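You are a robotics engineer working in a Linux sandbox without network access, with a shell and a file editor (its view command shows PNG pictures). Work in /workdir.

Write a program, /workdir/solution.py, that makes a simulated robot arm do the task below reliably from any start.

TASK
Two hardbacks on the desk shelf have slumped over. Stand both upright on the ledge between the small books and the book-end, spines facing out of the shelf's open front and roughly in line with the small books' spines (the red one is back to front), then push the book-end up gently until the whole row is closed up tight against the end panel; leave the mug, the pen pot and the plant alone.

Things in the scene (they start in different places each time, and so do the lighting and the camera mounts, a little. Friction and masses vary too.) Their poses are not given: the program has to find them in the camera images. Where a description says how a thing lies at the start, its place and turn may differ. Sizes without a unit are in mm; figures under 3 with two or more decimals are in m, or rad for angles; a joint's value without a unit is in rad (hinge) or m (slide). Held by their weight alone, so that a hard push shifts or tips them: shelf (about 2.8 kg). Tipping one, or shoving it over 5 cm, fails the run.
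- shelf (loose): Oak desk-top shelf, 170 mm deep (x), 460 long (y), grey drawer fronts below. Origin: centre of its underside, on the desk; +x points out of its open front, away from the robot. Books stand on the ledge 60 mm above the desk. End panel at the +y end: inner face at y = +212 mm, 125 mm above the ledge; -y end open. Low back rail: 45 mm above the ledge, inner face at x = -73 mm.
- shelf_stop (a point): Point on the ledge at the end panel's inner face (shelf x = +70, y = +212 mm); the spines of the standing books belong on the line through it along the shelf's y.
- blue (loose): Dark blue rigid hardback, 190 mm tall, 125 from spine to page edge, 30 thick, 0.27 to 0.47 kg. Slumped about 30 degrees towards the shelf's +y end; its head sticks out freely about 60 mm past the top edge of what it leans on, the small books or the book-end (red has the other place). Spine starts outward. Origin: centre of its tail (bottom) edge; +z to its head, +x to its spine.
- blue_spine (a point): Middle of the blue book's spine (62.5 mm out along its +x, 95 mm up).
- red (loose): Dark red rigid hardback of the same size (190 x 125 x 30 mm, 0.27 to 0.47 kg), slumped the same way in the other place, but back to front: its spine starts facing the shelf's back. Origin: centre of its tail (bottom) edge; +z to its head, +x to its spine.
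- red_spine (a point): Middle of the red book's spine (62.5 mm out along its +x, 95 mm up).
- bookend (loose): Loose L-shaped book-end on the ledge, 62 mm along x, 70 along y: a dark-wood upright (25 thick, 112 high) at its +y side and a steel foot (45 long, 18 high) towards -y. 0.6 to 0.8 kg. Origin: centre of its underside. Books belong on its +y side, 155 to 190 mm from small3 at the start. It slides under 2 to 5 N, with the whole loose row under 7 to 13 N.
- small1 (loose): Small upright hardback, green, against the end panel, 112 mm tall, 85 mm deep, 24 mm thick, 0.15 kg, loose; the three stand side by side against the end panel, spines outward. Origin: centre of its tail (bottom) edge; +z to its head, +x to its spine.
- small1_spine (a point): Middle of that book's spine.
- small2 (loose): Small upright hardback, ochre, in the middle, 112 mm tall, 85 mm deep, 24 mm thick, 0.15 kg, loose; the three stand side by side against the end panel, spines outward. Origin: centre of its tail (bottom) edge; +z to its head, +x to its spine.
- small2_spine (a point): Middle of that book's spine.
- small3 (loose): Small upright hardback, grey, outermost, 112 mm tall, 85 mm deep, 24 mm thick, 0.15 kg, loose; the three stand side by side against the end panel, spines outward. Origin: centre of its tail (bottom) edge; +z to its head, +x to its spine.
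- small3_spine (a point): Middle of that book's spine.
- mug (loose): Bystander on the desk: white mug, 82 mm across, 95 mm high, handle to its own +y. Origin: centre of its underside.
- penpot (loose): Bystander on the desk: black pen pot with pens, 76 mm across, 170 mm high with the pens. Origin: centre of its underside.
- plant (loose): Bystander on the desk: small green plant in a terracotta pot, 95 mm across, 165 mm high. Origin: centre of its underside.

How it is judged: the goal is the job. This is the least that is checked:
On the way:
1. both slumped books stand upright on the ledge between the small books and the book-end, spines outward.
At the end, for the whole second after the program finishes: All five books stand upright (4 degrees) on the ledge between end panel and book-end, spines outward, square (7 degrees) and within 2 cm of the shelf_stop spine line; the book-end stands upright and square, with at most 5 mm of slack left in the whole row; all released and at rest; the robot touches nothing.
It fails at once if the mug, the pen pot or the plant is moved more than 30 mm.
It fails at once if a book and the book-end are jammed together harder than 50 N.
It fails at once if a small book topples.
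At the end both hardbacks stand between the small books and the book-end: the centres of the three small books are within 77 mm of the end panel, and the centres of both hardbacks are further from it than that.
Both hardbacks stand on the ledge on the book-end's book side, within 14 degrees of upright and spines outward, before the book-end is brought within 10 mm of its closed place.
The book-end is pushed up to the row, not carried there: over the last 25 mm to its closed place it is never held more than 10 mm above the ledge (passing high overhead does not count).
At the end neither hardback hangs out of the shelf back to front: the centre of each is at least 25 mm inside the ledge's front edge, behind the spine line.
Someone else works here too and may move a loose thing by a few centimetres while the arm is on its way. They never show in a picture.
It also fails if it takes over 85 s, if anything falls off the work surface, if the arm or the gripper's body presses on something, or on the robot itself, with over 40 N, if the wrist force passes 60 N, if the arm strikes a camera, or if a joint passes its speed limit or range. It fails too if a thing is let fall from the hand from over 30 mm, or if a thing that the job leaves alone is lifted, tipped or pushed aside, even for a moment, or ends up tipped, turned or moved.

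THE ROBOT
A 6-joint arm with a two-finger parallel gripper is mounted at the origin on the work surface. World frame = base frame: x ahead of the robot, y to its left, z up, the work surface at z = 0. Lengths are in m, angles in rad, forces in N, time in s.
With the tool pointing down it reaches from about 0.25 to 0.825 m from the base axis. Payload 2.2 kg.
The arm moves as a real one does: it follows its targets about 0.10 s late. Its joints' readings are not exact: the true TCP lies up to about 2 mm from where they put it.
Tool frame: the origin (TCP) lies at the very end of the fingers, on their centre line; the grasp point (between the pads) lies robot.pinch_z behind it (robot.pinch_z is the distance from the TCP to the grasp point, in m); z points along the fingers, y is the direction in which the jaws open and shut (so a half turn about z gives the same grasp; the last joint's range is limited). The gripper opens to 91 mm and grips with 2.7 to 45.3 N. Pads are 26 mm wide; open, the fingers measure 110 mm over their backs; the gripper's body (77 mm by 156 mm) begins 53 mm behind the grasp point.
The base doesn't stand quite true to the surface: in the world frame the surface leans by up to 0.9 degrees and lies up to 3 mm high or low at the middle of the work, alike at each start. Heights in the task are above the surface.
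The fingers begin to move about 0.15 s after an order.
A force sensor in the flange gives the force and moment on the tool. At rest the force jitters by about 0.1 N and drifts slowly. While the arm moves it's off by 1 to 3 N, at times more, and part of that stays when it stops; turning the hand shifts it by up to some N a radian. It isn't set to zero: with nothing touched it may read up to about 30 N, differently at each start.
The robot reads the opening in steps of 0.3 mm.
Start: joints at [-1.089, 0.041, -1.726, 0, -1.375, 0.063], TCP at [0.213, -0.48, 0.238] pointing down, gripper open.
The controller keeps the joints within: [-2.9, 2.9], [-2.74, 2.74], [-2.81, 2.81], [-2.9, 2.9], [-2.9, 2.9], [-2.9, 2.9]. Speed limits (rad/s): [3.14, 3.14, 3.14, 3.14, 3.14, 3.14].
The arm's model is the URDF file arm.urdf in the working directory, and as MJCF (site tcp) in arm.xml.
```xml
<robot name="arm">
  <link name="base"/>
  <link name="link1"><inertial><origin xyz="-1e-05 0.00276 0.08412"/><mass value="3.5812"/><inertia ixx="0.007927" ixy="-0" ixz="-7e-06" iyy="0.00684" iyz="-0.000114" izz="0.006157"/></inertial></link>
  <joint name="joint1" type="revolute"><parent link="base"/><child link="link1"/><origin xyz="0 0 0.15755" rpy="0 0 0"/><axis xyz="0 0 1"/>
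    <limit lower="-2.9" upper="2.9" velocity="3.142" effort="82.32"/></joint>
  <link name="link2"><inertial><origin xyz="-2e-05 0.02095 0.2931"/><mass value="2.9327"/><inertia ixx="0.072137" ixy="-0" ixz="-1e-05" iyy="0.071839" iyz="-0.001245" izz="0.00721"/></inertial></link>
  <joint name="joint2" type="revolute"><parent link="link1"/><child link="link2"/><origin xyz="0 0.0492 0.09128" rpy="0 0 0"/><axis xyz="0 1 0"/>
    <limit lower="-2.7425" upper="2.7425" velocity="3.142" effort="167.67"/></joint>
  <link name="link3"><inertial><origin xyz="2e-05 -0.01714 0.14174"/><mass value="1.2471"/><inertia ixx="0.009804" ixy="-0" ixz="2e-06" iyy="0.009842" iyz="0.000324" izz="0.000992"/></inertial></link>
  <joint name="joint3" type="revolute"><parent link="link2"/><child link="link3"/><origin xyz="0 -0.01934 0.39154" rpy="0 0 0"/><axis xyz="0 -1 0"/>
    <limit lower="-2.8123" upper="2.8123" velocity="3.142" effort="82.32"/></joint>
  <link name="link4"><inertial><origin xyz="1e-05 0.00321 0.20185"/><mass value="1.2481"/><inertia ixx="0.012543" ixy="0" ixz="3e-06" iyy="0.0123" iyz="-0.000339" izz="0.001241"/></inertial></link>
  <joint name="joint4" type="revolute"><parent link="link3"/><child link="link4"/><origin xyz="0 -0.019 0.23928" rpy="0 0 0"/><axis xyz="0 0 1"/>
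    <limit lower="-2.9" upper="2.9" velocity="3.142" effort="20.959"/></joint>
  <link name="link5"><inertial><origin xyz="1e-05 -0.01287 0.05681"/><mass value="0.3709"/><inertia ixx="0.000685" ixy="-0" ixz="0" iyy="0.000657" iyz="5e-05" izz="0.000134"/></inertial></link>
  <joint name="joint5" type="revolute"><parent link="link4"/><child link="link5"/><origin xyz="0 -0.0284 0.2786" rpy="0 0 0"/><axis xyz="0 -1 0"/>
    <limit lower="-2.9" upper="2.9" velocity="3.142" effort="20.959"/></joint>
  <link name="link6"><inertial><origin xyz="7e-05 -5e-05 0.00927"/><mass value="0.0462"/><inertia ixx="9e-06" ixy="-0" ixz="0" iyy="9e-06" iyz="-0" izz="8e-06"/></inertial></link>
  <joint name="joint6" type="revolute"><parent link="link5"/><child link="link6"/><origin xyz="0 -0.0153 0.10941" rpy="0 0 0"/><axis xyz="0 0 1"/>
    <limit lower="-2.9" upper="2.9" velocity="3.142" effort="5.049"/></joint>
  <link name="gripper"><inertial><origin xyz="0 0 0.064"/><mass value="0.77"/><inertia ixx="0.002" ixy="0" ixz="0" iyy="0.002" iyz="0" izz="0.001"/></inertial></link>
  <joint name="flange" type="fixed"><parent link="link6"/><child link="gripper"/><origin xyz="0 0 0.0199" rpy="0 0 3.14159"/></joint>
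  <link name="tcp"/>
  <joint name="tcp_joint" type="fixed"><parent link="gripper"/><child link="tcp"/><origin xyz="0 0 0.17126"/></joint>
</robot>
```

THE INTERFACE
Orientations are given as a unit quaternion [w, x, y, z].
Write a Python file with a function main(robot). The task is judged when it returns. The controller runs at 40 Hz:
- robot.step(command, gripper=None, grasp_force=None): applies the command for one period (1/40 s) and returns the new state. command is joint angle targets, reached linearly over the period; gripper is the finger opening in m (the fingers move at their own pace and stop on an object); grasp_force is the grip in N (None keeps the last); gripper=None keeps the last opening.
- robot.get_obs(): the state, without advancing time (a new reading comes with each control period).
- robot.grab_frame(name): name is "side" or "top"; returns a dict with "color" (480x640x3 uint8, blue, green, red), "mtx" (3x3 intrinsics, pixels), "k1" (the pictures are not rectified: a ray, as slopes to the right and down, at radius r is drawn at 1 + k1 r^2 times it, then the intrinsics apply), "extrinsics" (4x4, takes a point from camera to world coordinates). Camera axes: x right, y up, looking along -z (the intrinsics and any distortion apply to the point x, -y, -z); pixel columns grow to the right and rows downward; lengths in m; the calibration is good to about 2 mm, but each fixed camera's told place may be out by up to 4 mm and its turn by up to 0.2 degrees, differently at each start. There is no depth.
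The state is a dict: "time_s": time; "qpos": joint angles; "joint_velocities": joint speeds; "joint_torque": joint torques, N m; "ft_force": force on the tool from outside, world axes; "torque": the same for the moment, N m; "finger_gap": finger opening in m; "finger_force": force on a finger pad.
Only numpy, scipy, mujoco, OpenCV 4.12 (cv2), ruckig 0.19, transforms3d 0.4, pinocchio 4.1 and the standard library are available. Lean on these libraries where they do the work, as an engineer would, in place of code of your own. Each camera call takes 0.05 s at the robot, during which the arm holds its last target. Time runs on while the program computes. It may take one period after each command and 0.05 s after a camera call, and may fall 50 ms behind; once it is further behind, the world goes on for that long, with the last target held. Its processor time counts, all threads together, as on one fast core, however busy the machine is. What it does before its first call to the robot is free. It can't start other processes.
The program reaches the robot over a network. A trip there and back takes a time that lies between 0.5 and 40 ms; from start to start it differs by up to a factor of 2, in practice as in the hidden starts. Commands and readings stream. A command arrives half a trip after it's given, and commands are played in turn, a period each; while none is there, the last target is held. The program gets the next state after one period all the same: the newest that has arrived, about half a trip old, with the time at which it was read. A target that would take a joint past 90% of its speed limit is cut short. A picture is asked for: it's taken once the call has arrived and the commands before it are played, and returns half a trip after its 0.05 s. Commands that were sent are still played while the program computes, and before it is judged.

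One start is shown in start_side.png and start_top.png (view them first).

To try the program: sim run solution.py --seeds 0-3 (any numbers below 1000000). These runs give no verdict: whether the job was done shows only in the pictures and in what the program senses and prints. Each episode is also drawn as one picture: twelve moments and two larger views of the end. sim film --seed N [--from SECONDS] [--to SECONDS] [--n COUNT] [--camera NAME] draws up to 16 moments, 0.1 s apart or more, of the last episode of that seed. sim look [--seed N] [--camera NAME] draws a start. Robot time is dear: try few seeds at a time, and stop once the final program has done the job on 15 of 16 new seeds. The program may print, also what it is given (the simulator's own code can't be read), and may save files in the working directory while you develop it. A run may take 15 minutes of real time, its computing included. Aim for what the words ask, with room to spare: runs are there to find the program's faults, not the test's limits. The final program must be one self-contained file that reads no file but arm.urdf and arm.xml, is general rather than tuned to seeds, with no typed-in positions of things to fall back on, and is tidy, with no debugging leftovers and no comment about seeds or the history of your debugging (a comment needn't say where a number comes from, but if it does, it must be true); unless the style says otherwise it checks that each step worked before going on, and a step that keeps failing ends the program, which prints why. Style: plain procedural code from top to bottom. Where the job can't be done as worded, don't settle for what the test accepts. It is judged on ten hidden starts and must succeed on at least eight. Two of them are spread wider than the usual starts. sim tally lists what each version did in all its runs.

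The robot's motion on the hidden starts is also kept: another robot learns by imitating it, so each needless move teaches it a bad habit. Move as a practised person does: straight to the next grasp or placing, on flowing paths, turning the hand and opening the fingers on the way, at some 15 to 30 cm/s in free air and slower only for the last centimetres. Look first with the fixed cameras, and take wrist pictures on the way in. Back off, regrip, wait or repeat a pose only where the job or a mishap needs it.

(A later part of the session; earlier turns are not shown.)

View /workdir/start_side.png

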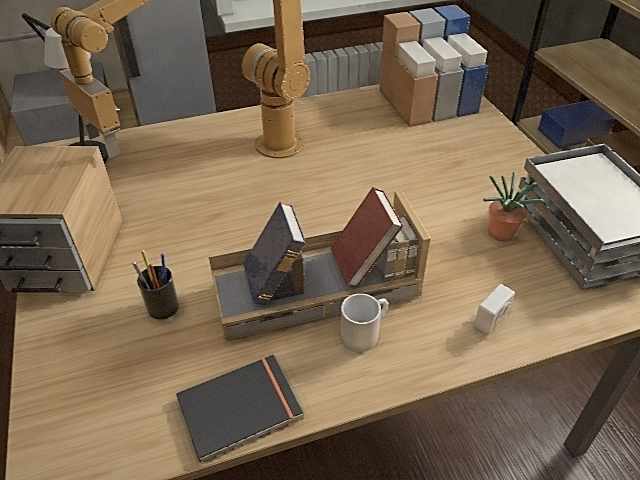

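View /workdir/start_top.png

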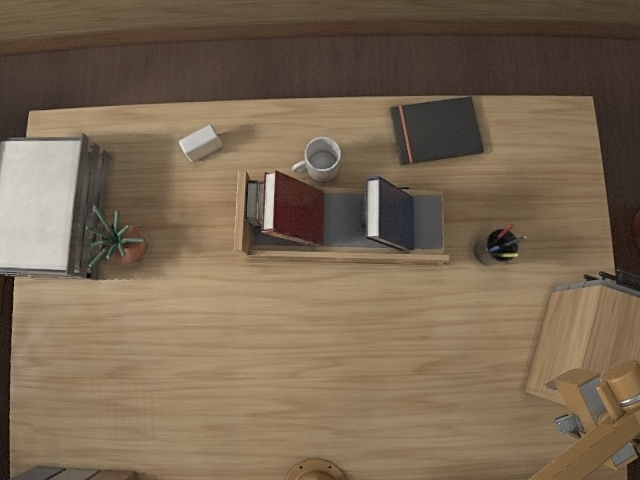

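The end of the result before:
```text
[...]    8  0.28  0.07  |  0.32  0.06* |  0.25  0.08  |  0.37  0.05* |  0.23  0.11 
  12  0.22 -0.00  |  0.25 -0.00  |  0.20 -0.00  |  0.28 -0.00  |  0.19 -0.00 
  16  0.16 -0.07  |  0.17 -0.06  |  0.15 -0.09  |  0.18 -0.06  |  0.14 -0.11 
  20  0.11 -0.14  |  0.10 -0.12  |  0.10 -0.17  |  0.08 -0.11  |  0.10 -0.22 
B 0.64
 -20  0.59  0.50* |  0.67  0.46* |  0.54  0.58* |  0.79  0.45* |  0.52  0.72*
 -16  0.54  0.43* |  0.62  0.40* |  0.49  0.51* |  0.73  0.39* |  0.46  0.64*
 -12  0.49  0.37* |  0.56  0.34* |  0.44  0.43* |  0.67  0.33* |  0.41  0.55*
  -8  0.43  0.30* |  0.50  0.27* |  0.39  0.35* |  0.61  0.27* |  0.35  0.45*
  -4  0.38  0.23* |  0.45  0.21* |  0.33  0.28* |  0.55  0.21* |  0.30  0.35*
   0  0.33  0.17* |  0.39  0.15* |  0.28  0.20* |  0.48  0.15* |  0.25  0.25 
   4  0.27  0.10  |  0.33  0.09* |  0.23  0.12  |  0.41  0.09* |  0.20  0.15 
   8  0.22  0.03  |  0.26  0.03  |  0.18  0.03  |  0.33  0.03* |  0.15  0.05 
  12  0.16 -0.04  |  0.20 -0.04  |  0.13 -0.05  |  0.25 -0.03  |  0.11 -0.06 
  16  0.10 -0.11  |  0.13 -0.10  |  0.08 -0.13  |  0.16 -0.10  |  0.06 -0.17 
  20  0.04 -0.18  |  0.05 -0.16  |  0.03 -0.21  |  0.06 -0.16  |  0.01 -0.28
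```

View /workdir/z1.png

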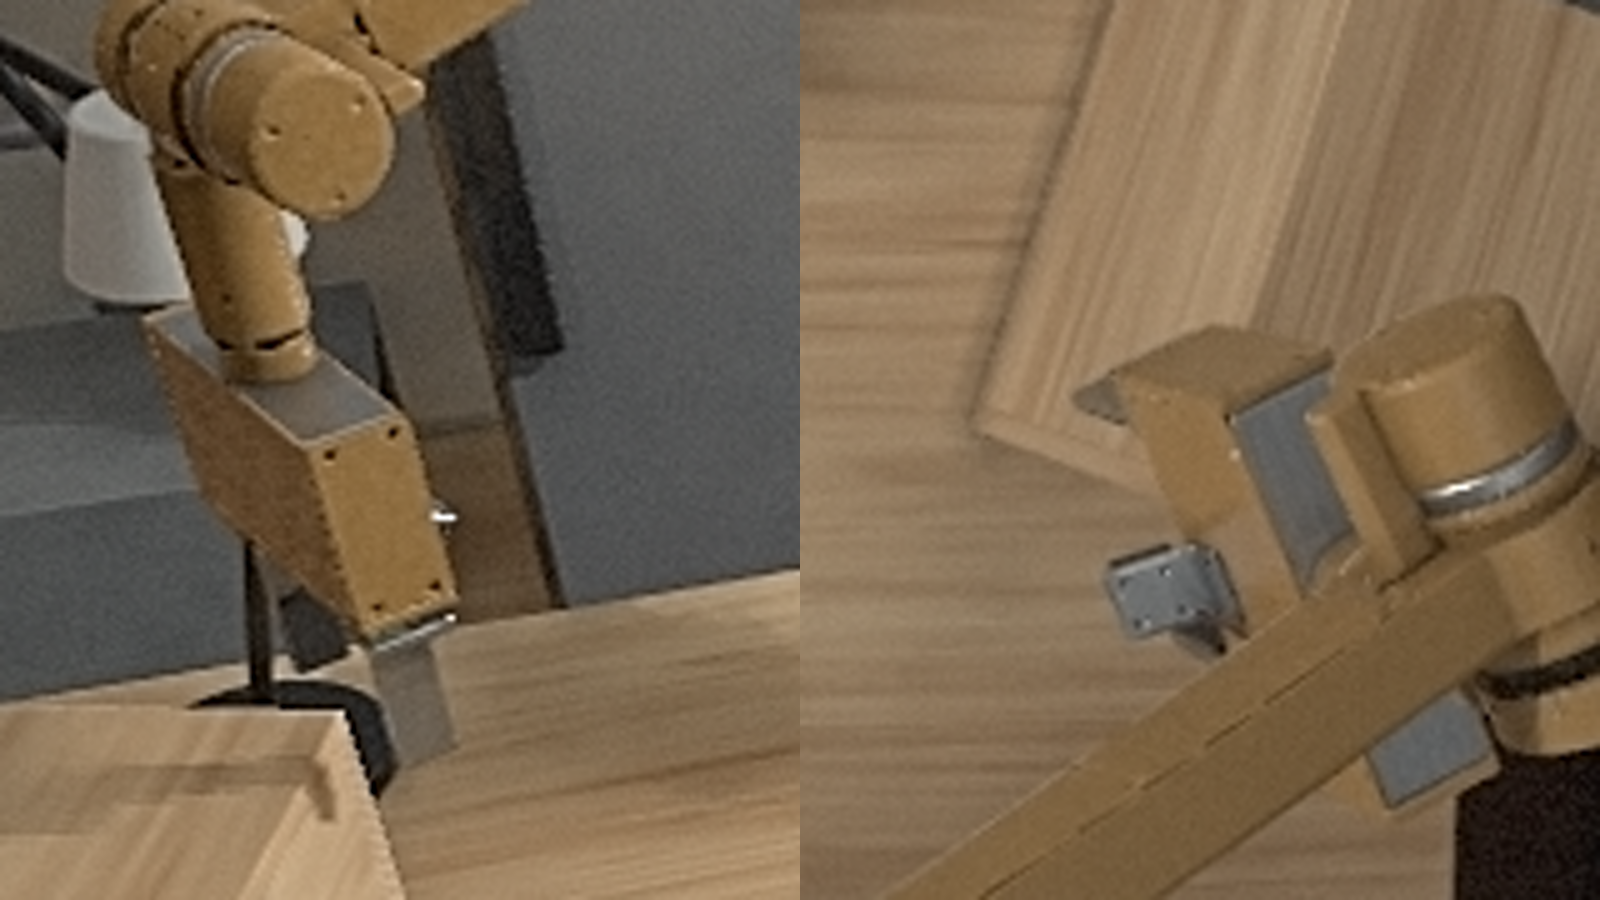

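```bash
cd /workdir; cat > v0.py <<'E'
import pickle,cv2,numpy as np
from scipy.spatial.transform import Rotation as Rot
def load(s): return {n:f[0] for n,f in pickle.load(open(f'data/s{s}.pk','rb')).items()}
def proj(f,P):
    E=f['extrinsics'];c=(P-E[:3,3])@E[:3,:3]*[1,-1,-1];s=c[...,:2]/c[...,2:]
    s=s*(1+f['k1']*(s*s).sum(-1,keepdims=True));K=f['mtx'];return s*K[0,0]+K[:2,2]
def ortho(f,o,u,v,nu,nv):
    P=o+np.arange(nu)[None,:,None]*u+np.arange(nv)[:,None,None]*v
    return cv2.remap(f['color'],proj(f,P).astype(np.float32),None,cv2.INTER_CUBIC)
def heads(f):
    st=.003;o=np.array([.3,-.4,.232])
    im=ortho(f,o,np.array([0,st,0]),np.array([st,0,0]),290,190).astype(np.float32)
    w=im.min(2);best=[];yaws=np.radians(np.arange(-32,33,4))
    X,Y=np.mgrid[-28:29,-28:29]*st
    for a in yaws:
        x=X*np.cos(a)+Y*np.sin(a);y=-X*np.sin(a)+Y*np.cos(a)
        box=lambda y0,y1,h:(lambda k:cv2.filter2D(w,-1,k/k.sum()))(((abs(x)<h)&(y>y0)&(y<y1)).astype(np.float32))
        best.append(box(-.009,.009,.06)-np.maximum(box(-.04,-.012,.055),box(.011,.02,.055))*1)
    best=np.array(best);sc=best.max(0);out=[]
    for k in range(3):
        i,j=np.unravel_index(sc.argmax(),sc.shape);out.append((o[0]+i*st,o[1]+j*st,np.degrees(yaws[best[:,i,j].argmax()]),sc[i,j]));sc[max(i-25,0):i+25,max(j-20,0):j+20]=0
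    return out
if __name__=='__main__':
    for s in range(24): print(s,' | '.join('%.3f %.3f %3.0f %3.0f'%h for h in heads(load(s)['top'])))
    f=load(3);h=max(heads(f['top'])[:2],key=lambda h:h[1])
    a=ortho(f['top'],np.array([.68,.36,.06]),np.array([0,-.0004,0]),np.array([-.0004,0,0]),1500,650)
    b=ortho(f['side'],np.array([.68,.36,.06]),np.array([0,-.0004,0]),np.array([-.0004,0,0]),1500,650)
    cv2.imwrite('z1.png',np.vstack([a,b]))
E
python3 v0.py
```

View /workdir/z1.png

```text
0 0.513 0.008 -16 140 | 0.573 0.191 -16 123 | 0.534 0.254 -12  55
1 0.528 0.278  12  72 | 0.582 0.083  12  71 | 0.444 0.317   8  39
2 0.552 -0.079 -12 119 | 0.591 0.116 -12 106 | 0.627 -0.097 -16  43
3 0.459 0.116   0 135 | 0.474 -0.073   0 132 | 0.381 0.113   0  52
4 0.531 0.023 -12 150 | 0.564 0.206 -12 120 | 0.453 0.044 -16  54
5 0.516 0.110  -8  82 | 0.531 0.296  -8  77 | 0.498 0.356   0  40
6 0.525 -0.175  -4  85 | 0.519 0.014  -4  75 | 0.441 0.017   0  40
7 0.498 0.026  -8 141 | 0.522 0.221  -8 116 | 0.573 0.020   0  59
8 0.480 0.212   8 122 | 0.501 0.023   8 121 | 0.402 0.209   0  51
9 0.513 -0.133   8 118 | 0.489 0.050   8  93 | 0.411 0.038  12  49
10 0.501 -0.010 -12 104 | 0.522 0.179 -12  98 | 0.576 -0.016   0  38
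11 0.468 -0.004 -16 130 | 0.525 0.194 -16 117 | 0.447 0.215 -16  56
12 0.606 0.110  -8 109 | 0.570 -0.085  -8 106 | 0.528 0.119   0  49
13 0.516 0.203  -8  92 | 0.495 0.014  -8  84 | 0.438 0.215  -8  36
14 0.579 -0.070  12 101 | 0.537 0.125   8  84 | 0.459 0.116   4  49
15 0.468 -0.076 -12 100 | 0.501 0.131 -16  97 | 0.768 0.299 -32  36
16 0.600 0.146  -4 116 | 0.585 -0.040  -4 106 | 0.522 0.149   0  49
17 0.570 -0.022  -4 116 | 0.567 0.170   0 106 | 0.489 0.173   0  44
18 0.489 -0.046 -12 123 | 0.522 0.137 -12 122 | 0.444 0.158 -16  49
19 0.579 -0.001 -12 121 | 0.609 0.188 -12 102 | 0.501 0.017 -12  42
20 0.459 -0.040   0 145 | 0.477 0.164   0 143 | 0.399 0.170  -8  52
21 0.555 0.020 -12 110 | 0.594 0.206 -12 101 | 0.516 0.224 -12  43
22 0.570 0.020   4 117 | 0.552 0.224   4 115 | 0.645 0.035  16  60
23 0.528 0.140 -12 114 | 0.498 -0.061 -12 112 | 0.450 0.155  -8  50
```

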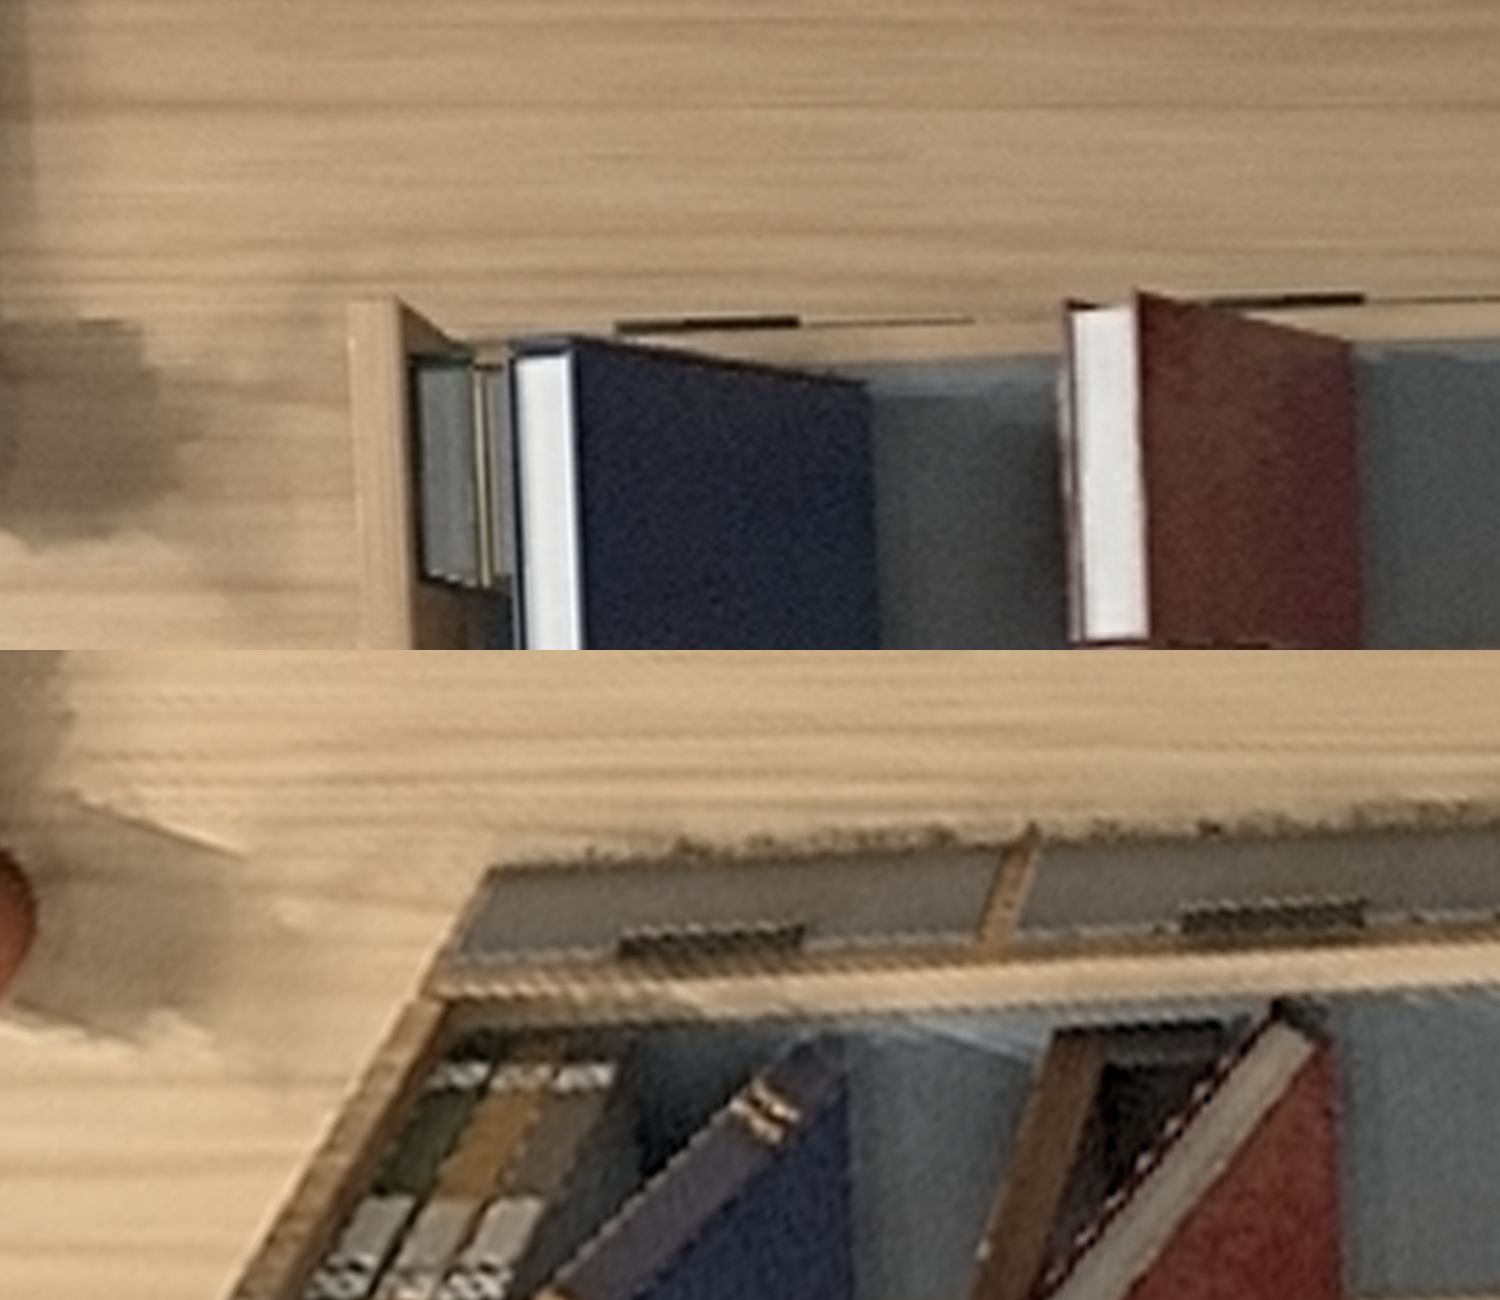

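```bash
cd /workdir; cat > part_vision.py <<'E'
"""Stand two slumped hardbacks up on a desk shelf and close the row with the book-end.

Poses come from fitting the edges of box models to both fixed cameras. The books are taken
by the head and set down by feel; the book-end is pushed by its foot under force control.
"""
import cv2
import mujoco
import numpy as np
from scipy.interpolate import make_interp_spline
from scipy.spatial.transform import Rotation

cv2.setNumThreads(1)

# Sizes (m). Things on the shelf are described in the shelf's frame.
LEDGE = 0.060
PANEL_Y = 0.212
SPINE_X = 0.070
BOOK_H, BOOK_D, BOOK_T = 0.190, 0.125, 0.030
SMALL_H, SMALL_D, SMALL_ROW = 0.112, 0.085, 3 * 0.024
END_H, END_W, END_L, END_T, FOOT_H = 0.112, 0.062, 0.070, 0.025, 0.018
SLUMP = np.radians(30)
BOOKS = ("inner", "outer")  # the one leaning on the small books, and the one on the book-end

# Solid parts of each thing, as (lowest corner, highest corner).
BOOK_BOX = ((-BOOK_D / 2, -BOOK_T / 2, 0), (BOOK_D / 2, BOOK_T / 2, BOOK_H))
BOXES = {
    "shelf": [((-0.085, -0.230, 0), (0.085, 0.230, LEDGE)),
              ((-0.085, PANEL_Y, LEDGE), (0.085, 0.230, LEDGE + 0.125)),
              ((-0.085, -0.230, LEDGE), (-0.073, PANEL_Y, LEDGE + 0.045))],
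    "small": [((-SMALL_D / 2, -SMALL_ROW / 2, 0), (SMALL_D / 2, SMALL_ROW / 2, SMALL_H))],
    "bookend": [((-END_W / 2, END_L / 2 - END_T, 0), (END_W / 2, END_L / 2, END_H)),
                ((-END_W / 2, -END_L / 2, 0), (END_W / 2, END_L / 2 - END_T, FOOT_H))],
    "inner": [BOOK_BOX],
    "outer": [BOOK_BOX],
}

# How the colour (blue, green, red) changes on crossing an edge inwards.
ANY, WHITER, GREYER, DARKER = (0, 0, 0), (0.6, 0.4, 0.2), (0.9, 0.3, -1.2), (-0.4, -0.6, -0.7)


# ---------------------------------------------------------------- geometry

def pose(position=(0, 0, 0), turn=(0, 0, 0)):
    """4x4 pose from a position and a rotation vector."""
    T = np.eye(4)
    T[:3, :3] = cv2.Rodrigues(np.array(turn, float))[0]
    T[:3, 3] = position
    return T


def apply(T, points):
    return np.asarray(points) @ T[:3, :3].T + T[:3, 3]


def on_ledge(x, y, yaw=0.0, lean=0.0):
    """Pose in the shelf's frame of a thing that stands on the ledge, leaning towards +y."""
    z = LEDGE + BOOK_T / 2 * abs(np.sin(lean))
    return pose((x, y, z), (0, 0, yaw)) @ pose(turn=(-lean, 0, 0))


def world_pose(scene, name):
    """The scene holds the desk's (height, roll, pitch) and each thing's (x, y, yaw[, lean])."""
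    x, y, yaw = scene["shelf"]
    height, roll, pitch = scene["desk"]
    shelf = pose((x, y, height), (roll, pitch, 0)) @ pose(turn=(0, 0, yaw))
    return shelf if name == "shelf" else shelf @ on_ledge(*scene[name])


def outline(corners, colour=ANY, closed=False):
    """Rows of (point, direction, inward direction, colour change) along a flat polyline."""
    corners = np.array(corners, float)
    ends = np.roll(corners, -1, axis=0) if closed else corners[1:]
    rows = []
    for a, b in zip(corners, ends):
        length = np.linalg.norm(b - a)
        count = max(2, round(length / (0.008 if length < 0.2 else 0.016)))
        inward = corners.mean(axis=0) - (a + b) / 2
        rows += [np.r_[a + (b - a) * (i + 0.5) / count, (b - a) / length, inward, colour]
                 for i in range(count)]
    return rows


def edge_models():
    """The edges of each thing that show in the pictures."""
    shelf = outline([(0.072, PANEL_Y, LEDGE), (0.072, -0.226, LEDGE),
                     (-0.060, -0.226, LEDGE), (-0.060, PANEL_Y, LEDGE)], GREYER)
    for side in (-1, 1):
        near, far = 0.005 * side, 0.225 * side
        shelf += outline([(0.086, near, 0.005), (0.086, far, 0.005),
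                          (0.086, far, 0.050), (0.086, near, 0.050)], GREYER, closed=True)
    top, rail = LEDGE + 0.125, LEDGE + 0.045
    shelf += outline([(0.085, PANEL_Y, LEDGE), (0.085, PANEL_Y, top), (-0.085, PANEL_Y, top)])
    shelf += outline([(0.085, 0.230, LEDGE), (0.085, 0.230, top), (-0.085, 0.230, top)])
    shelf += outline([(-0.073, PANEL_Y, rail), (-0.073, -0.230, rail), (-0.073, -0.230, LEDGE)])

    x, y, z = BOOK_D / 2, BOOK_T / 2, BOOK_H
    book = outline([(i * (x - 0.004), j * (y - 0.003), z - 0.001)
                    for i, j in ((1, 1), (1, -1), (-1, -1), (-1, 1))], WHITER, closed=True)
    for j in (-y, y):
        book += outline([(x, j, z), (x, j, 0), (-x, j, 0), (-x, j, z)])

    x, y, z = SMALL_D / 2, SMALL_ROW / 2, SMALL_H
    small = outline([(x, -y, 0), (x, -y, z), (x, y, z), (x, y, 0)])
    small += outline([(x, -y, z), (-x, -y, z), (-x, y, z)])

    x, y, back = END_W / 2, END_L / 2, END_L / 2 - END_T
    end = []
    for i in (-x, x):
        end += outline([(i, y, 0), (i, y, END_H), (i, back, END_H), (i, back, FOOT_H),
                        (i, -y, FOOT_H), (i, -y, 0)], closed=True)
    for j, k in ((y, END_H), (back, END_H), (-y, FOOT_H), (-y, 0)):
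        end += outline([(-x, j, k), (x, j, k)])
    models = {"shelf": shelf, "small": small, "bookend": end, "inner": book, "outer": book}
    return {name: np.array(rows) for name, rows in models.items()}


def build_model():
    """The arm, with rough solids for it and for the things, to work out what hides what."""
    spec = mujoco.MjSpec.from_file("arm.xml")
    capsule, box = mujoco.mjtGeom.mjGEOM_CAPSULE, mujoco.mjtGeom.mjGEOM_BOX
    for link, ends, radius in (("link2", (0, 0, 0, 0, 0, 0.39), 0.075),
                               ("link3", (0, -0.02, 0, 0, -0.02, 0.24), 0.06),
                               ("link4", (0, 0, 0, 0, 0, 0.28), 0.055),
                               ("link5", (0, -0.03, 0, 0, 0.04, 0), 0.055),
                               ("link5", (0, -0.015, 0, 0, -0.015, 0.13), 0.04)):
        spec.body(link).add_geom(type=capsule, fromto=ends, size=(radius, 0, 0))
    for centre, half in (((0, 0, 0.054), (0.036, 0.082, 0.056)),
                         ((-0.055, 0, 0.065), (0.03, 0.03, 0.035)),
                         ((0, 0, 0.14), (0.018, 0.04, 0.034))):
        spec.body("gripper").add_geom(type=box, pos=centre, size=half)
    for name, boxes in BOXES.items():
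        body = spec.worldbody.add_body(name=name, mocap=True)
        for low, high in np.array(boxes):
            body.add_geom(type=box, pos=(low + high) / 2, size=(high - low) / 2 - 0.0005)
    return spec.compile()


EDGES = edge_models()
MODEL = build_model()
DATA = mujoco.MjData(MODEL)


# ---------------------------------------------------------------- seeing

def project(view, scene, points):
    """Pixels of world points, allowing for the fitted error in the camera's place."""
    T, K = view["extrinsics"], view["mtx"]
    local = (points - T[:3, 3] - scene[view["name"]]) @ (T[:3, :3] * (1, -1, -1))
    slope = local[..., :2] / local[..., 2:]
    slope *= 1 + view["k1"] * (slope[..., :1] ** 2 + slope[..., 1:] ** 2)
    return slope * (K[0, 0], K[1, 1]) + K[:2, 2]


def sample(image, pixels):
    return cv2.remap(image, pixels.astype(np.float32), None, cv2.INTER_LINEAR,
                     borderMode=cv2.BORDER_REPLICATE)


def make_view(name, frame, joints):
    return dict(frame, name=name, joints=joints, image=frame["color"].astype(np.float32))


def visible_edges(view, scene, name):
    """A thing's unhidden edge points: model rows, world points, pixels, inward image normals
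    and the pixels that each point moves per metre along the world's axes."""
    DATA.qpos[:] = view["joints"]
    for other in BOXES:
        T, slot = world_pose(scene, other), MODEL.body(other).mocapid[0]
        DATA.mocap_pos[slot] = T[:3, 3]
        mujoco.mju_mat2Quat(DATA.mocap_quat[slot], T[:3, :3].ravel())
    mujoco.mj_kinematics(MODEL, DATA)
    T, eye = world_pose(scene, name), view["extrinsics"][:3, 3].copy()
    points = apply(T, EDGES[name][:, :3])
    reach = np.linalg.norm(points - eye, axis=1)
    hit, geoms = np.zeros(len(points)), np.zeros(len(points), np.int32)
    mujoco.mj_multiRay(MODEL, DATA, eye, ((points - eye) / reach[:, None]).ravel(), None, 1, -1,
                       geoms, hit, None, len(points), 10.0)
    pixels = project(view, scene, points)
    flow = np.stack([project(view, scene, points + 1e-4 * axis) - pixels for axis in np.eye(3)], 2) / 1e-4
    along = np.einsum("nij,nj->ni", flow, EDGES[name][:, 3:6] @ T[:3, :3].T)
    inward = np.einsum("nij,nj->ni", flow, EDGES[name][:, 6:9] @ T[:3, :3].T)
    length = np.linalg.norm(along, axis=1)
    normals = along[:, ::-1] * (1, -1) / length[:, None]
    normals[(normals * inward).sum(axis=1) < 0] *= -1
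    keep = ((hit < 0) | (hit > reach - 0.002)) & (length > 150)
    keep &= (pixels > 2).all(axis=1) & (pixels < np.array(view["image"].shape[1::-1]) - 3).all(axis=1)
    return EDGES[name][keep], points[keep], pixels[keep], normals[keep], flow[keep]


def edge_strength(change, rows):
    """How well the colour changes (point, trial, channel) suit each point's kind of edge."""
    colour = rows[:, 9:12].astype(np.float32)
    signed = np.einsum("ntc,nc->nt", change, colour)
    size = np.sqrt(np.einsum("ntc,ntc->nt", change, change))
    return np.where(colour.any(axis=1)[:, None], np.maximum(signed, 0), size)


def match_edges(view, scene, name, span):
    """Look up to `span` pixels across each visible edge point for the edge in the picture."""
    rows, _, pixels, normals, flow = visible_edges(view, scene, name)
    if not len(rows):
        return np.zeros((0, 3)), np.zeros((0, 3)), np.zeros(0), np.zeros(0)
    steps = np.arange(-span - 1, span + 1.1, 0.5)
    line = pixels[:, None] + steps[:, None] * normals[:, None]
    along = (normals[:, ::-1] * (1, -1))[:, None]
    profile = sum(sample(view["image"], line + k * along) for k in (-1.3, 0, 1.3)) / 3
    strength = edge_strength(profile[:, 4:] - profile[:, :-4], rows)
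    steps = steps[2:-2]
    best = (strength * (1 - 0.5 * (steps / span) ** 2)).argmax(axis=1).clip(1, len(steps) - 2)
    a, b, c = (strength[np.arange(len(rows)), best + k] for k in (-1, 0, 1))
    offset = steps[best] + (0.25 * (a - c) / np.minimum(a - 2 * b + c, -1e-6)).clip(-0.5, 0.5)
    weight = ((b - 8) / 20).clip(0, 1) * (b >= 0.95 * np.maximum(a, c))
    return rows[:, :3], np.einsum("ni,nij->nj", normals, flow), offset, weight


def fit(scene, views, free, spans=(3, 2, 2)):
    """Robust Gauss-Newton fit of the `free` entries of the scene to the pictures.
    `free` maps each entry to its (expected value, spread). Returns, for each thing,
    the share of its visible edge points that lie on an edge in the pictures."""
    keys = list(free)
    starts = dict(zip(keys, np.cumsum([0] + [len(scene[k]) for k in keys])))
    expected = np.concatenate([free[k][0] for k in keys])
    stiffness = np.concatenate([free[k][1] for k in keys]) ** -2.0
    for span in spans:
        J, offsets, weights, support = [], [], [], {}
        for name in (k for k in keys if k in BOXES):
            T = world_pose(scene, name)
            moves = [(starts[k] + i, (world_pose({**scene, k: scene[k] + 1e-5 * unit}, name) - T) / 1e-5)
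                     for k in {"desk", "shelf", name} & set(keys)
                     for i, unit in enumerate(np.eye(len(scene[k])))]
            on_edge = []
            for view in views:
                local, gain, offset, weight = match_edges(view, scene, name, span)
                block = np.zeros((len(local), len(expected)))
                for column, dT in moves:
                    block[:, column] = (gain * apply(dT, local)).sum(axis=1)
                if view["name"] in free:
                    block[:, starts[view["name"]]:][:, :3] = -gain
                J.append(block), offsets.append(offset), weights.append(weight)
                on_edge += list((weight > 0.2) & (abs(offset) < 1.2))
            support[name] = sum(on_edge) / max(len(on_edge), 20)
        J, offsets, weights = np.vstack(J), np.concatenate(offsets), np.concatenate(weights)
        now = np.concatenate([scene[k] for k in keys])
        step = np.zeros(len(now))
        for scale in (span, span / 2, span / 3, span / 3):
            w = 0.3 * weights / (1 + ((offsets - J @ step) / scale) ** 2)
            step = np.linalg.solve((J.T * w) @ J + np.diag(stiffness),
                                   (J.T * w) @ offsets + stiffness * (expected - now))
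        for k in keys:
            scene[k] = scene[k] + step[starts[k]:][:len(scene[k])]
    return support


def search(scene, views, name, reach, turns=(0.0,)):
    """Move a thing to the shift (up to `reach` each way) and turn at which its edges fit best."""
    ticks = np.arange(-round(reach / 0.003), round(reach / 0.003) + 1) * 0.003
    shifts = np.stack(np.meshgrid(ticks, ticks), axis=2).reshape(-1, 2)
    axes = np.eye(3)[:, :2] if name == "shelf" else world_pose(scene, "shelf")[:3, :2]
    best = (-1.0, scene[name])
    for turn in turns:
        trial = scene[name].copy()
        trial[2] += turn
        score, count = np.zeros(len(shifts)), 1
        for view in views:
            rows, _, pixels, normals, flow = (a[::2] for a in visible_edges(view, {**scene, name: trial}, name))
            if len(rows):
                spots = (pixels[:, None] + shifts @ (flow @ axes).transpose(0, 2, 1)).astype(np.float32)
                across = 1.3 * normals[:, None].astype(np.float32)
                change = sample(view["image"], spots + across) - sample(view["image"], spots - across)
                strength = edge_strength(change, rows)
                score += (strength / (strength + 30)).sum(axis=0)
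                count += len(rows)
        trial[:2] += shifts[score.argmax()]
        best = max(best, (score.max() / count, trial), key=lambda b: b[0])
    scene[name] = best[1]


def find_heads(view, scene):
    """World (x, y, yaw) of the two slumped books' white page blocks, the +y one first."""
    cell, height = 0.003, LEDGE + BOOK_H * np.cos(SLUMP) + BOOK_T / 2 * np.sin(SLUMP)
    x, y = np.mgrid[0.25:0.85:cell, -0.45:0.5:cell]
    image = sample(view["image"], project(view, scene, np.dstack([x, y, np.full_like(x, height)])))
    white = 2 * image.min(axis=2) - image.max(axis=2)
    dark = image.mean(axis=2)
    u, v = np.mgrid[-25:26, -25:26] * cell
    yaws, scores = np.radians(np.arange(-36, 37, 4)), []
    for yaw in yaws:
        along, across = u * np.cos(yaw) + v * np.sin(yaw), v * np.cos(yaw) - u * np.sin(yaw)
        means = []
        for channel, low, high in ((white, -0.009, 0.009), (dark, -0.04, -0.013), (white, 0.011, 0.02)):
            strip = ((abs(along) < 0.058) & (across > low) & (across < high)).astype(np.float32)
            means.append(cv2.filter2D(channel, -1, strip / strip.sum()))
        scores.append(means[0] - np.maximum(means[1], means[2]))
    scores, heads = np.array(scores), []
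    for _ in BOOKS:
        k, i, j = np.unravel_index(scores.argmax(), scores.shape)
        heads.append(np.array([x[i, j], y[i, j], yaws[k]]))
        scores[:, np.hypot(x - x[i, j], y - y[i, j]) < 0.1] = -np.inf
    return sorted(heads, key=lambda head: -head[1])


def loose(scene, names):
    """Weak priors that let the named things go wherever their edges are."""
    return {name: (scene[name].copy(), np.array([0.02, 0.02, 0.1, 0.1])[:len(scene[name])]) for name in names}


def bookend_under(book):
    """Where the book-end stands if this book leans on its upright."""
    x, y, yaw, lean = book
    touch = y + BOOK_T / 2 * np.cos(lean) + END_H * np.tan(lean)
    return np.array([x, touch + END_T - END_L / 2, 0.0])


def survey(views):
    """Find everything from scratch. Returns the scene and each thing's edge support."""
    scene = {"desk": np.zeros(3), "side": np.zeros(3), "top": np.zeros(3)}
    heads = find_heads(views[1], scene)
    yaw = (heads[0][2] + heads[1][2]) / 2
    overhang = BOOK_H * np.sin(SLUMP)
    inner_y = PANEL_Y - SMALL_ROW - SMALL_H * np.tan(SLUMP) - BOOK_T / 2 * np.cos(SLUMP)
    middle = heads[0][:2] - (inner_y + overhang) * np.array([-np.sin(yaw), np.cos(yaw)])
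    scene["shelf"] = np.r_[middle, yaw]
    scene["small"] = np.array([SPINE_X - SMALL_D / 2, PANEL_Y - SMALL_ROW / 2, 0.0])

    def put_books():
        to_shelf = np.linalg.inv(world_pose(scene, "shelf"))
        for name, head in zip(BOOKS, heads):
            x, y, _ = apply(to_shelf, (*head[:2], 0))
            turn = head[2] - scene["shelf"][2]
            scene[name] = np.array([x + overhang * np.sin(turn), y - overhang * np.cos(turn), turn, SLUMP])
        scene["bookend"] = bookend_under(scene["outer"])

    put_books()
    search(scene, views, "shelf", 0.036, np.radians(np.arange(-7.5, 8, 1.5)))
    put_books()
    mounts = {"desk": (np.zeros(3), np.array([0.002, 0.008, 0.008])),
              "side": (np.zeros(3), np.full(3, 0.003)), "top": (np.zeros(3), np.full(3, 0.003))}
    fit(scene, views, {**mounts, **loose(scene, ("shelf",) + BOOKS)}, (5, 4, 3, 3))
    scene["bookend"] = bookend_under(scene["outer"])
    search(scene, views, "bookend", 0.024)
    return scene, fit(scene, views, {**mounts, **loose(scene, BOXES)})


def redness(view, scene, name):
    """Red less blue on the cover of a slumped book that faces up."""
    x, z = np.mgrid[-0.04:0.041:0.01, 0.03:0.16:0.01]
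    cover = apply(world_pose(scene, name), np.dstack([x, np.full_like(x, -BOOK_T / 2), z]))
    colours = sample(view["image"], project(view, scene, cover))
    return np.median(colours[..., 2] - colours[..., 0])
E
cat > t1.py <<'E'
import sys,pickle,time,numpy as np,cv2
import part_vision as S
Q0=np.array([-1.089,0.041,-1.726,0,-1.375,0.063])
def views(s):
    fr=pickle.load(open(f'data/s{s}.pk','rb'));return [S.make_view(n,fr[n][0],Q0) for n in('side','top')]
def draw(v,sc,k=3,w=300,h=200):
    c=S.project(v,sc,S.apply(S.world_pose(sc,'shelf'),[0,0,.11])).astype(int)
    x0,y0=np.clip(c[0]-w//2,0,640-w),np.clip(c[1]-h//2,0,480-h)
    im=cv2.resize(v['color'][y0:y0+h,x0:x0+w],None,fx=k,fy=k,interpolation=cv2.INTER_CUBIC)
    for n,col in zip(S.BOXES,[(0,255,0),(255,255,0),(0,255,255),(255,0,255),(255,0,255)]):
        for p in S.visible_edges(v,sc,n)[2]: cv2.circle(im,tuple(np.round(((p-[x0,y0]+.5)*k-.5)*16).astype(int)),20,col,-1,cv2.LINE_AA,4)
    return im
def show(sc): return ' '.join(k[:3]+str(np.round(v*([1000]*3 if k in('side','top') else [1000,57.3,57.3] if k=='desk' else [1000,1000,57.3,57.3][:len(v)]),1).tolist()).replace(' ','') for k,v in sc.items() if isinstance(v,np.ndarray))
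if __name__=='__main__':
  R={};out=[]
  for s in range(24):
    v=views(s);t=time.process_time();sc,sup=S.survey(v);t=time.process_time()-t;out.append(sc)
    print(s,'%.2f'%t,show(sc),np.round(list(sup.values()),2),[round(float(S.redness(v[0],sc,n)+S.redness(v[1],sc,n))) for n in S.BOOKS])
    R[s]=np.hstack([draw(x,sc) for x in v])
  pickle.dump(out,open('scenes.pk','wb'))
  cv2.imwrite('z1.png',np.vstack([R[int(a)] for a in sys.argv[1:]]))
E
OMP_NUM_THREADS=1 python3 t1.py 3 6
```

View /workdir/z1.png

```text
0 2.00 des[0.2,-0.4,0.1] sid[1.0,0.8,-0.2] top[-1.0,-0.8,-0.2] she[549.5,299.3,-5.5] sma[26.9,177.7,-0.4] inn[3.8,106.8,4.0,27.3] out[-28.0,-386.4,-9.1,29.0] boo[2.1,-326.0,-1.9] [0.15 0.34 0.81 0.34 0.78] [77, -11]
1 1.84 des[-0.8,0.2,-0.1] sid[-1.1,1.7,1.4] top[1.1,-1.6,0.3] she[694.3,304.7,5.1] sma[23.7,177.8,-0.7] inn[-30.9,97.3,-8.2,31.2] out[-119.4,-303.5,6.8,29.5] boo[-98.3,-258.8,1.2] [0.11 0.33 0.78 0.29 0.82] [78, -37]
2 1.81 des[-0.7,0.5,-0.1] sid[-1.0,-0.5,0.7] top[1.1,0.5,0.9] she[569.5,305.4,-14.5] sma[26.5,175.7,1.5] inn[18.9,89.7,11.7,37.0] out[88.7,-468.3,2.8,29.8] boo[113.1,-400.7,2.0] [0.17 0.25 0.75 0.33 0.87] [48, 98]
3 1.87 des[-0.8,0.2,0.1] sid[0.7,-2.0,1.4] top[-0.7,2.0,0.3] she[464.9,-36.4,2.5] sma[25.5,174.3,0.2] inn[1.0,60.8,-0.7,29.9] out[9.5,-130.5,-0.5,29.4] boo[30.9,-63.7,0.1] [0.76 0.72 0.88 0.92 0.89] [-30, 90]
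4 2.05 des[-0.9,0.4,-0.1] sid[1.1,0.2,0.2] top[-1.1,-0.2,1.8] she[519.5,58.8,-12.2] sma[28.1,173.4,2.4] inn[16.1,60.4,0.4,30.2] out[14.8,-125.0,-0.4,29.7] boo[37.1,-59.0,1.9] [0.66 0.68 0.81 0.87 0.83] [83, -3]
5 1.87 des[-0.2,0.4,-0.1] sid[1.8,-0.3,-0.8] top[-1.8,0.4,1.3] she[524.7,295.9,-6.4] sma[29.5,177.5,0.8] inn[2.9,116.8,0.6,26.7] out[14.6,-277.9,0.3,30.1] boo[39.2,-210.6,2.9] [0.38 0.21 0.9  0.35 0.83] [86, 88]
6 1.55 des[-0.1,0.7,0.1] sid[0.1,-2.8,0.3] top[-0.1,2.8,0.0] she[523.7,303.9,-3.7] sma[27.4,177.3,-2.9] inn[26.9,116.0,8.1,25.6] out[29.3,-569.0,0.4,30.3] boo[48.1,-501.3,0.5] [0.16 0.49 0.83 0.32 0.92] [45, 78]
7 1.57 des[-0.5,0.2,0.0] sid[0.5,-0.6,0.1] top[-0.5,0.6,1.0] she[524.2,295.7,-7.7] sma[22.7,176.2,1.2] inn[1.1,108.5,5.5,28.6] out[12.6,-363.9,0.1,29.8] boo[24.5,-296.5,0.2] [0.19 0.24 0.88 0.41 0.83] [82, 97]
8 1.89 des[-0.0,0.4,0.1] sid[2.2,0.3,-0.1] top[-2.2,-0.3,0.2] she[493.3,59.7,8.2] sma[28.9,175.0,-0.7] inn[5.9,60.6,-0.1,29.9] out[4.1,-128.9,-0.1,29.6] boo[23.2,-63.1,0.1] [0.69 0.91 0.88 0.82 0.88] [92, -4]
9 2.13 des[-0.2,0.0,-0.2] sid[1.0,0.9,-0.2] top[-1.0,-0.9,0.7] she[594.1,308.7,0.4] sma[28.5,177.7,1.8] inn[-18.1,96.3,-4.6,27.9] out[-69.8,-533.9,7.6,29.3] boo[-43.6,-468.5,2.6] [0.11 0.23 0.63 0.29 0.86] [56, -6]
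10 2.05 des[0.3,0.0,-0.1] sid[0.8,-2.4,-1.9] top[-0.8,2.3,1.1] she[528.4,300.6,-7.9] sma[26.2,178.1,-0.9] inn[4.2,114.7,4.6,25.2] out[9.2,-401.8,-2.5,29.2] boo[29.9,-337.6,-0.5] [0.09 0.3  0.83 0.31 0.9 ] [61, 15]
11 1.70 des[-0.2,0.2,-0.1] sid[0.8,-0.1,0.3] top[-0.8,0.1,0.2] she[542.0,308.2,-13.3] sma[24.1,173.6,1.5] inn[-12.4,93.7,10.5,29.1] out[3.0,-415.7,-0.5,29.9] boo[24.0,-348.6,0.8] [0.17 0.27 0.95 0.32 0.92] [97, 12]
12 2.01 des[0.2,0.1,-0.1] sid[1.9,0.8,-0.4] top[-2.0,-0.7,-0.1] she[563.4,296.3,-7.9] sma[27.6,178.8,0.6] inn[10.7,106.5,8.4,29.9] out[62.3,-273.3,-1.5,30.3] boo[84.4,-198.3,-0.7] [0.18 0.4  0.66 0.35 0.79] [43, -33]
13 2.04 des[0.9,-0.3,0.0] sid[2.7,0.5,-2.4] top[-2.7,-0.5,0.5] she[551.5,296.6,-6.8] sma[28.0,176.9,-1.4] inn[28.6,115.5,3.2,26.0] out[-30.9,-192.9,-0.2,30.0] boo[-15.7,-113.6,-2.2] [0.13 0.41 0.69 0.31 0.82] [48, 77]
14 2.04 des[-0.8,0.5,-0.0] sid[-0.0,1.5,1.0] top[0.0,-1.6,0.8] she[621.1,309.5,4.2] sma[31.7,175.3,0.1] inn[-21.0,98.4,-6.7,27.9] out[-62.5,-472.4,6.0,30.5] boo[-45.7,-401.3,2.9] [0.11 0.19 0.89 0.29 0.85] [36, 83]
15 1.90 des[-0.1,-0.0,-0.1] sid[0.2,-0.5,-0.6] top[-0.1,0.4,1.0] she[549.7,312.8,-17.0] sma[26.3,174.4,-1.0] inn[33.6,97.9,13.4,32.4] out[17.8,-285.0,3.9,31.2] boo[41.2,-232.9,1.3] [0.15 0.25 0.79 0.25 0.89] [45, 77]
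16 1.74 des[-1.5,0.4,0.0] sid[0.2,0.5,1.8] top[-0.2,-0.5,1.6] she[579.4,-5.8,-4.3] sma[29.9,173.3,1.7] inn[11.6,55.9,0.1,32.0] out[8.1,-125.9,-0.3,29.9] boo[33.6,-59.4,1.3] [0.79 0.8  0.9  0.84 0.95] [85, -9]
17 1.53 des[-1.5,0.3,-0.1] sid[0.5,1.9,2.2] top[-0.5,-1.9,1.1] she[551.6,14.0,-3.7] sma[25.4,175.6,0.3] inn[5.8,61.2,-0.5,30.1] out[15.0,-128.5,0.0,29.7] boo[39.4,-62.1,0.1] [0.72 0.83 0.86 0.85 0.85] [-26, 90]
18 1.85 des[-0.7,0.4,-0.0] sid[1.0,-1.7,-0.8] top[-1.0,1.7,2.3] she[476.0,-7.0,-11.9] sma[30.1,180.9,-3.8] inn[12.9,60.2,-0.3,30.0] out[19.5,-126.1,0.2,29.7] boo[37.6,-83.2,0.7] [0.79 0.52 0.82 0.9  0.87] [-36, 94]
19 2.35 des[-0.8,0.2,-0.0] sid[0.7,2.5,1.3] top[-0.7,-2.5,0.4] she[554.3,292.5,-9.2] sma[29.1,181.5,0.9] inn[27.8,112.4,6.0,29.9] out[63.3,-381.1,-3.3,29.7] boo[81.5,-315.6,-1.9] [0.1  0.33 0.87 0.35 0.83] [68, -12]
20 1.82 des[-1.5,0.1,0.2] sid[0.7,0.3,3.0] top[-0.7,-0.3,0.4] she[461.3,10.8,0.7] sma[30.1,172.7,2.8] inn[16.6,61.2,-0.2,29.6] out[-5.3,-146.9,-0.5,29.2] boo[21.0,-81.3,0.0] [0.75 0.75 0.84 0.94 0.85] [94, -30]
21 1.97 des[-0.5,0.4,-0.1] sid[3.8,1.8,2.0] top[-3.8,-1.8,-0.8] she[554.9,55.5,-11.9] sma[27.0,175.4,-1.1] inn[1.0,60.9,-0.5,29.9] out[1.6,-127.9,0.1,29.6] boo[23.8,-60.9,-0.2] [0.69 0.71 0.91 0.86 0.77] [-20, 96]
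22 1.72 des[0.3,0.6,0.1] sid[2.2,-1.5,-0.8] top[-2.2,1.4,0.2] she[554.7,73.6,4.3] sma[27.5,174.4,2.4] inn[8.9,60.4,-0.2,30.3] out[10.5,-146.2,0.3,30.9] boo[25.8,-76.9,0.9] [0.62 0.77 0.92 0.78 0.86] [-19, 87]
23 1.70 des[-0.2,0.2,-0.2] sid[3.4,0.7,-0.1] top[-3.4,-0.7,0.4] she[489.9,-10.6,-11.1] sma[24.3,176.4,0.7] inn[6.6,61.0,-0.4,29.9] out[13.9,-141.5,0.3,29.7] boo[28.1,-73.5,-1.7] [0.69 0.6  0.82 0.88 0.82] [-35, 95]
```

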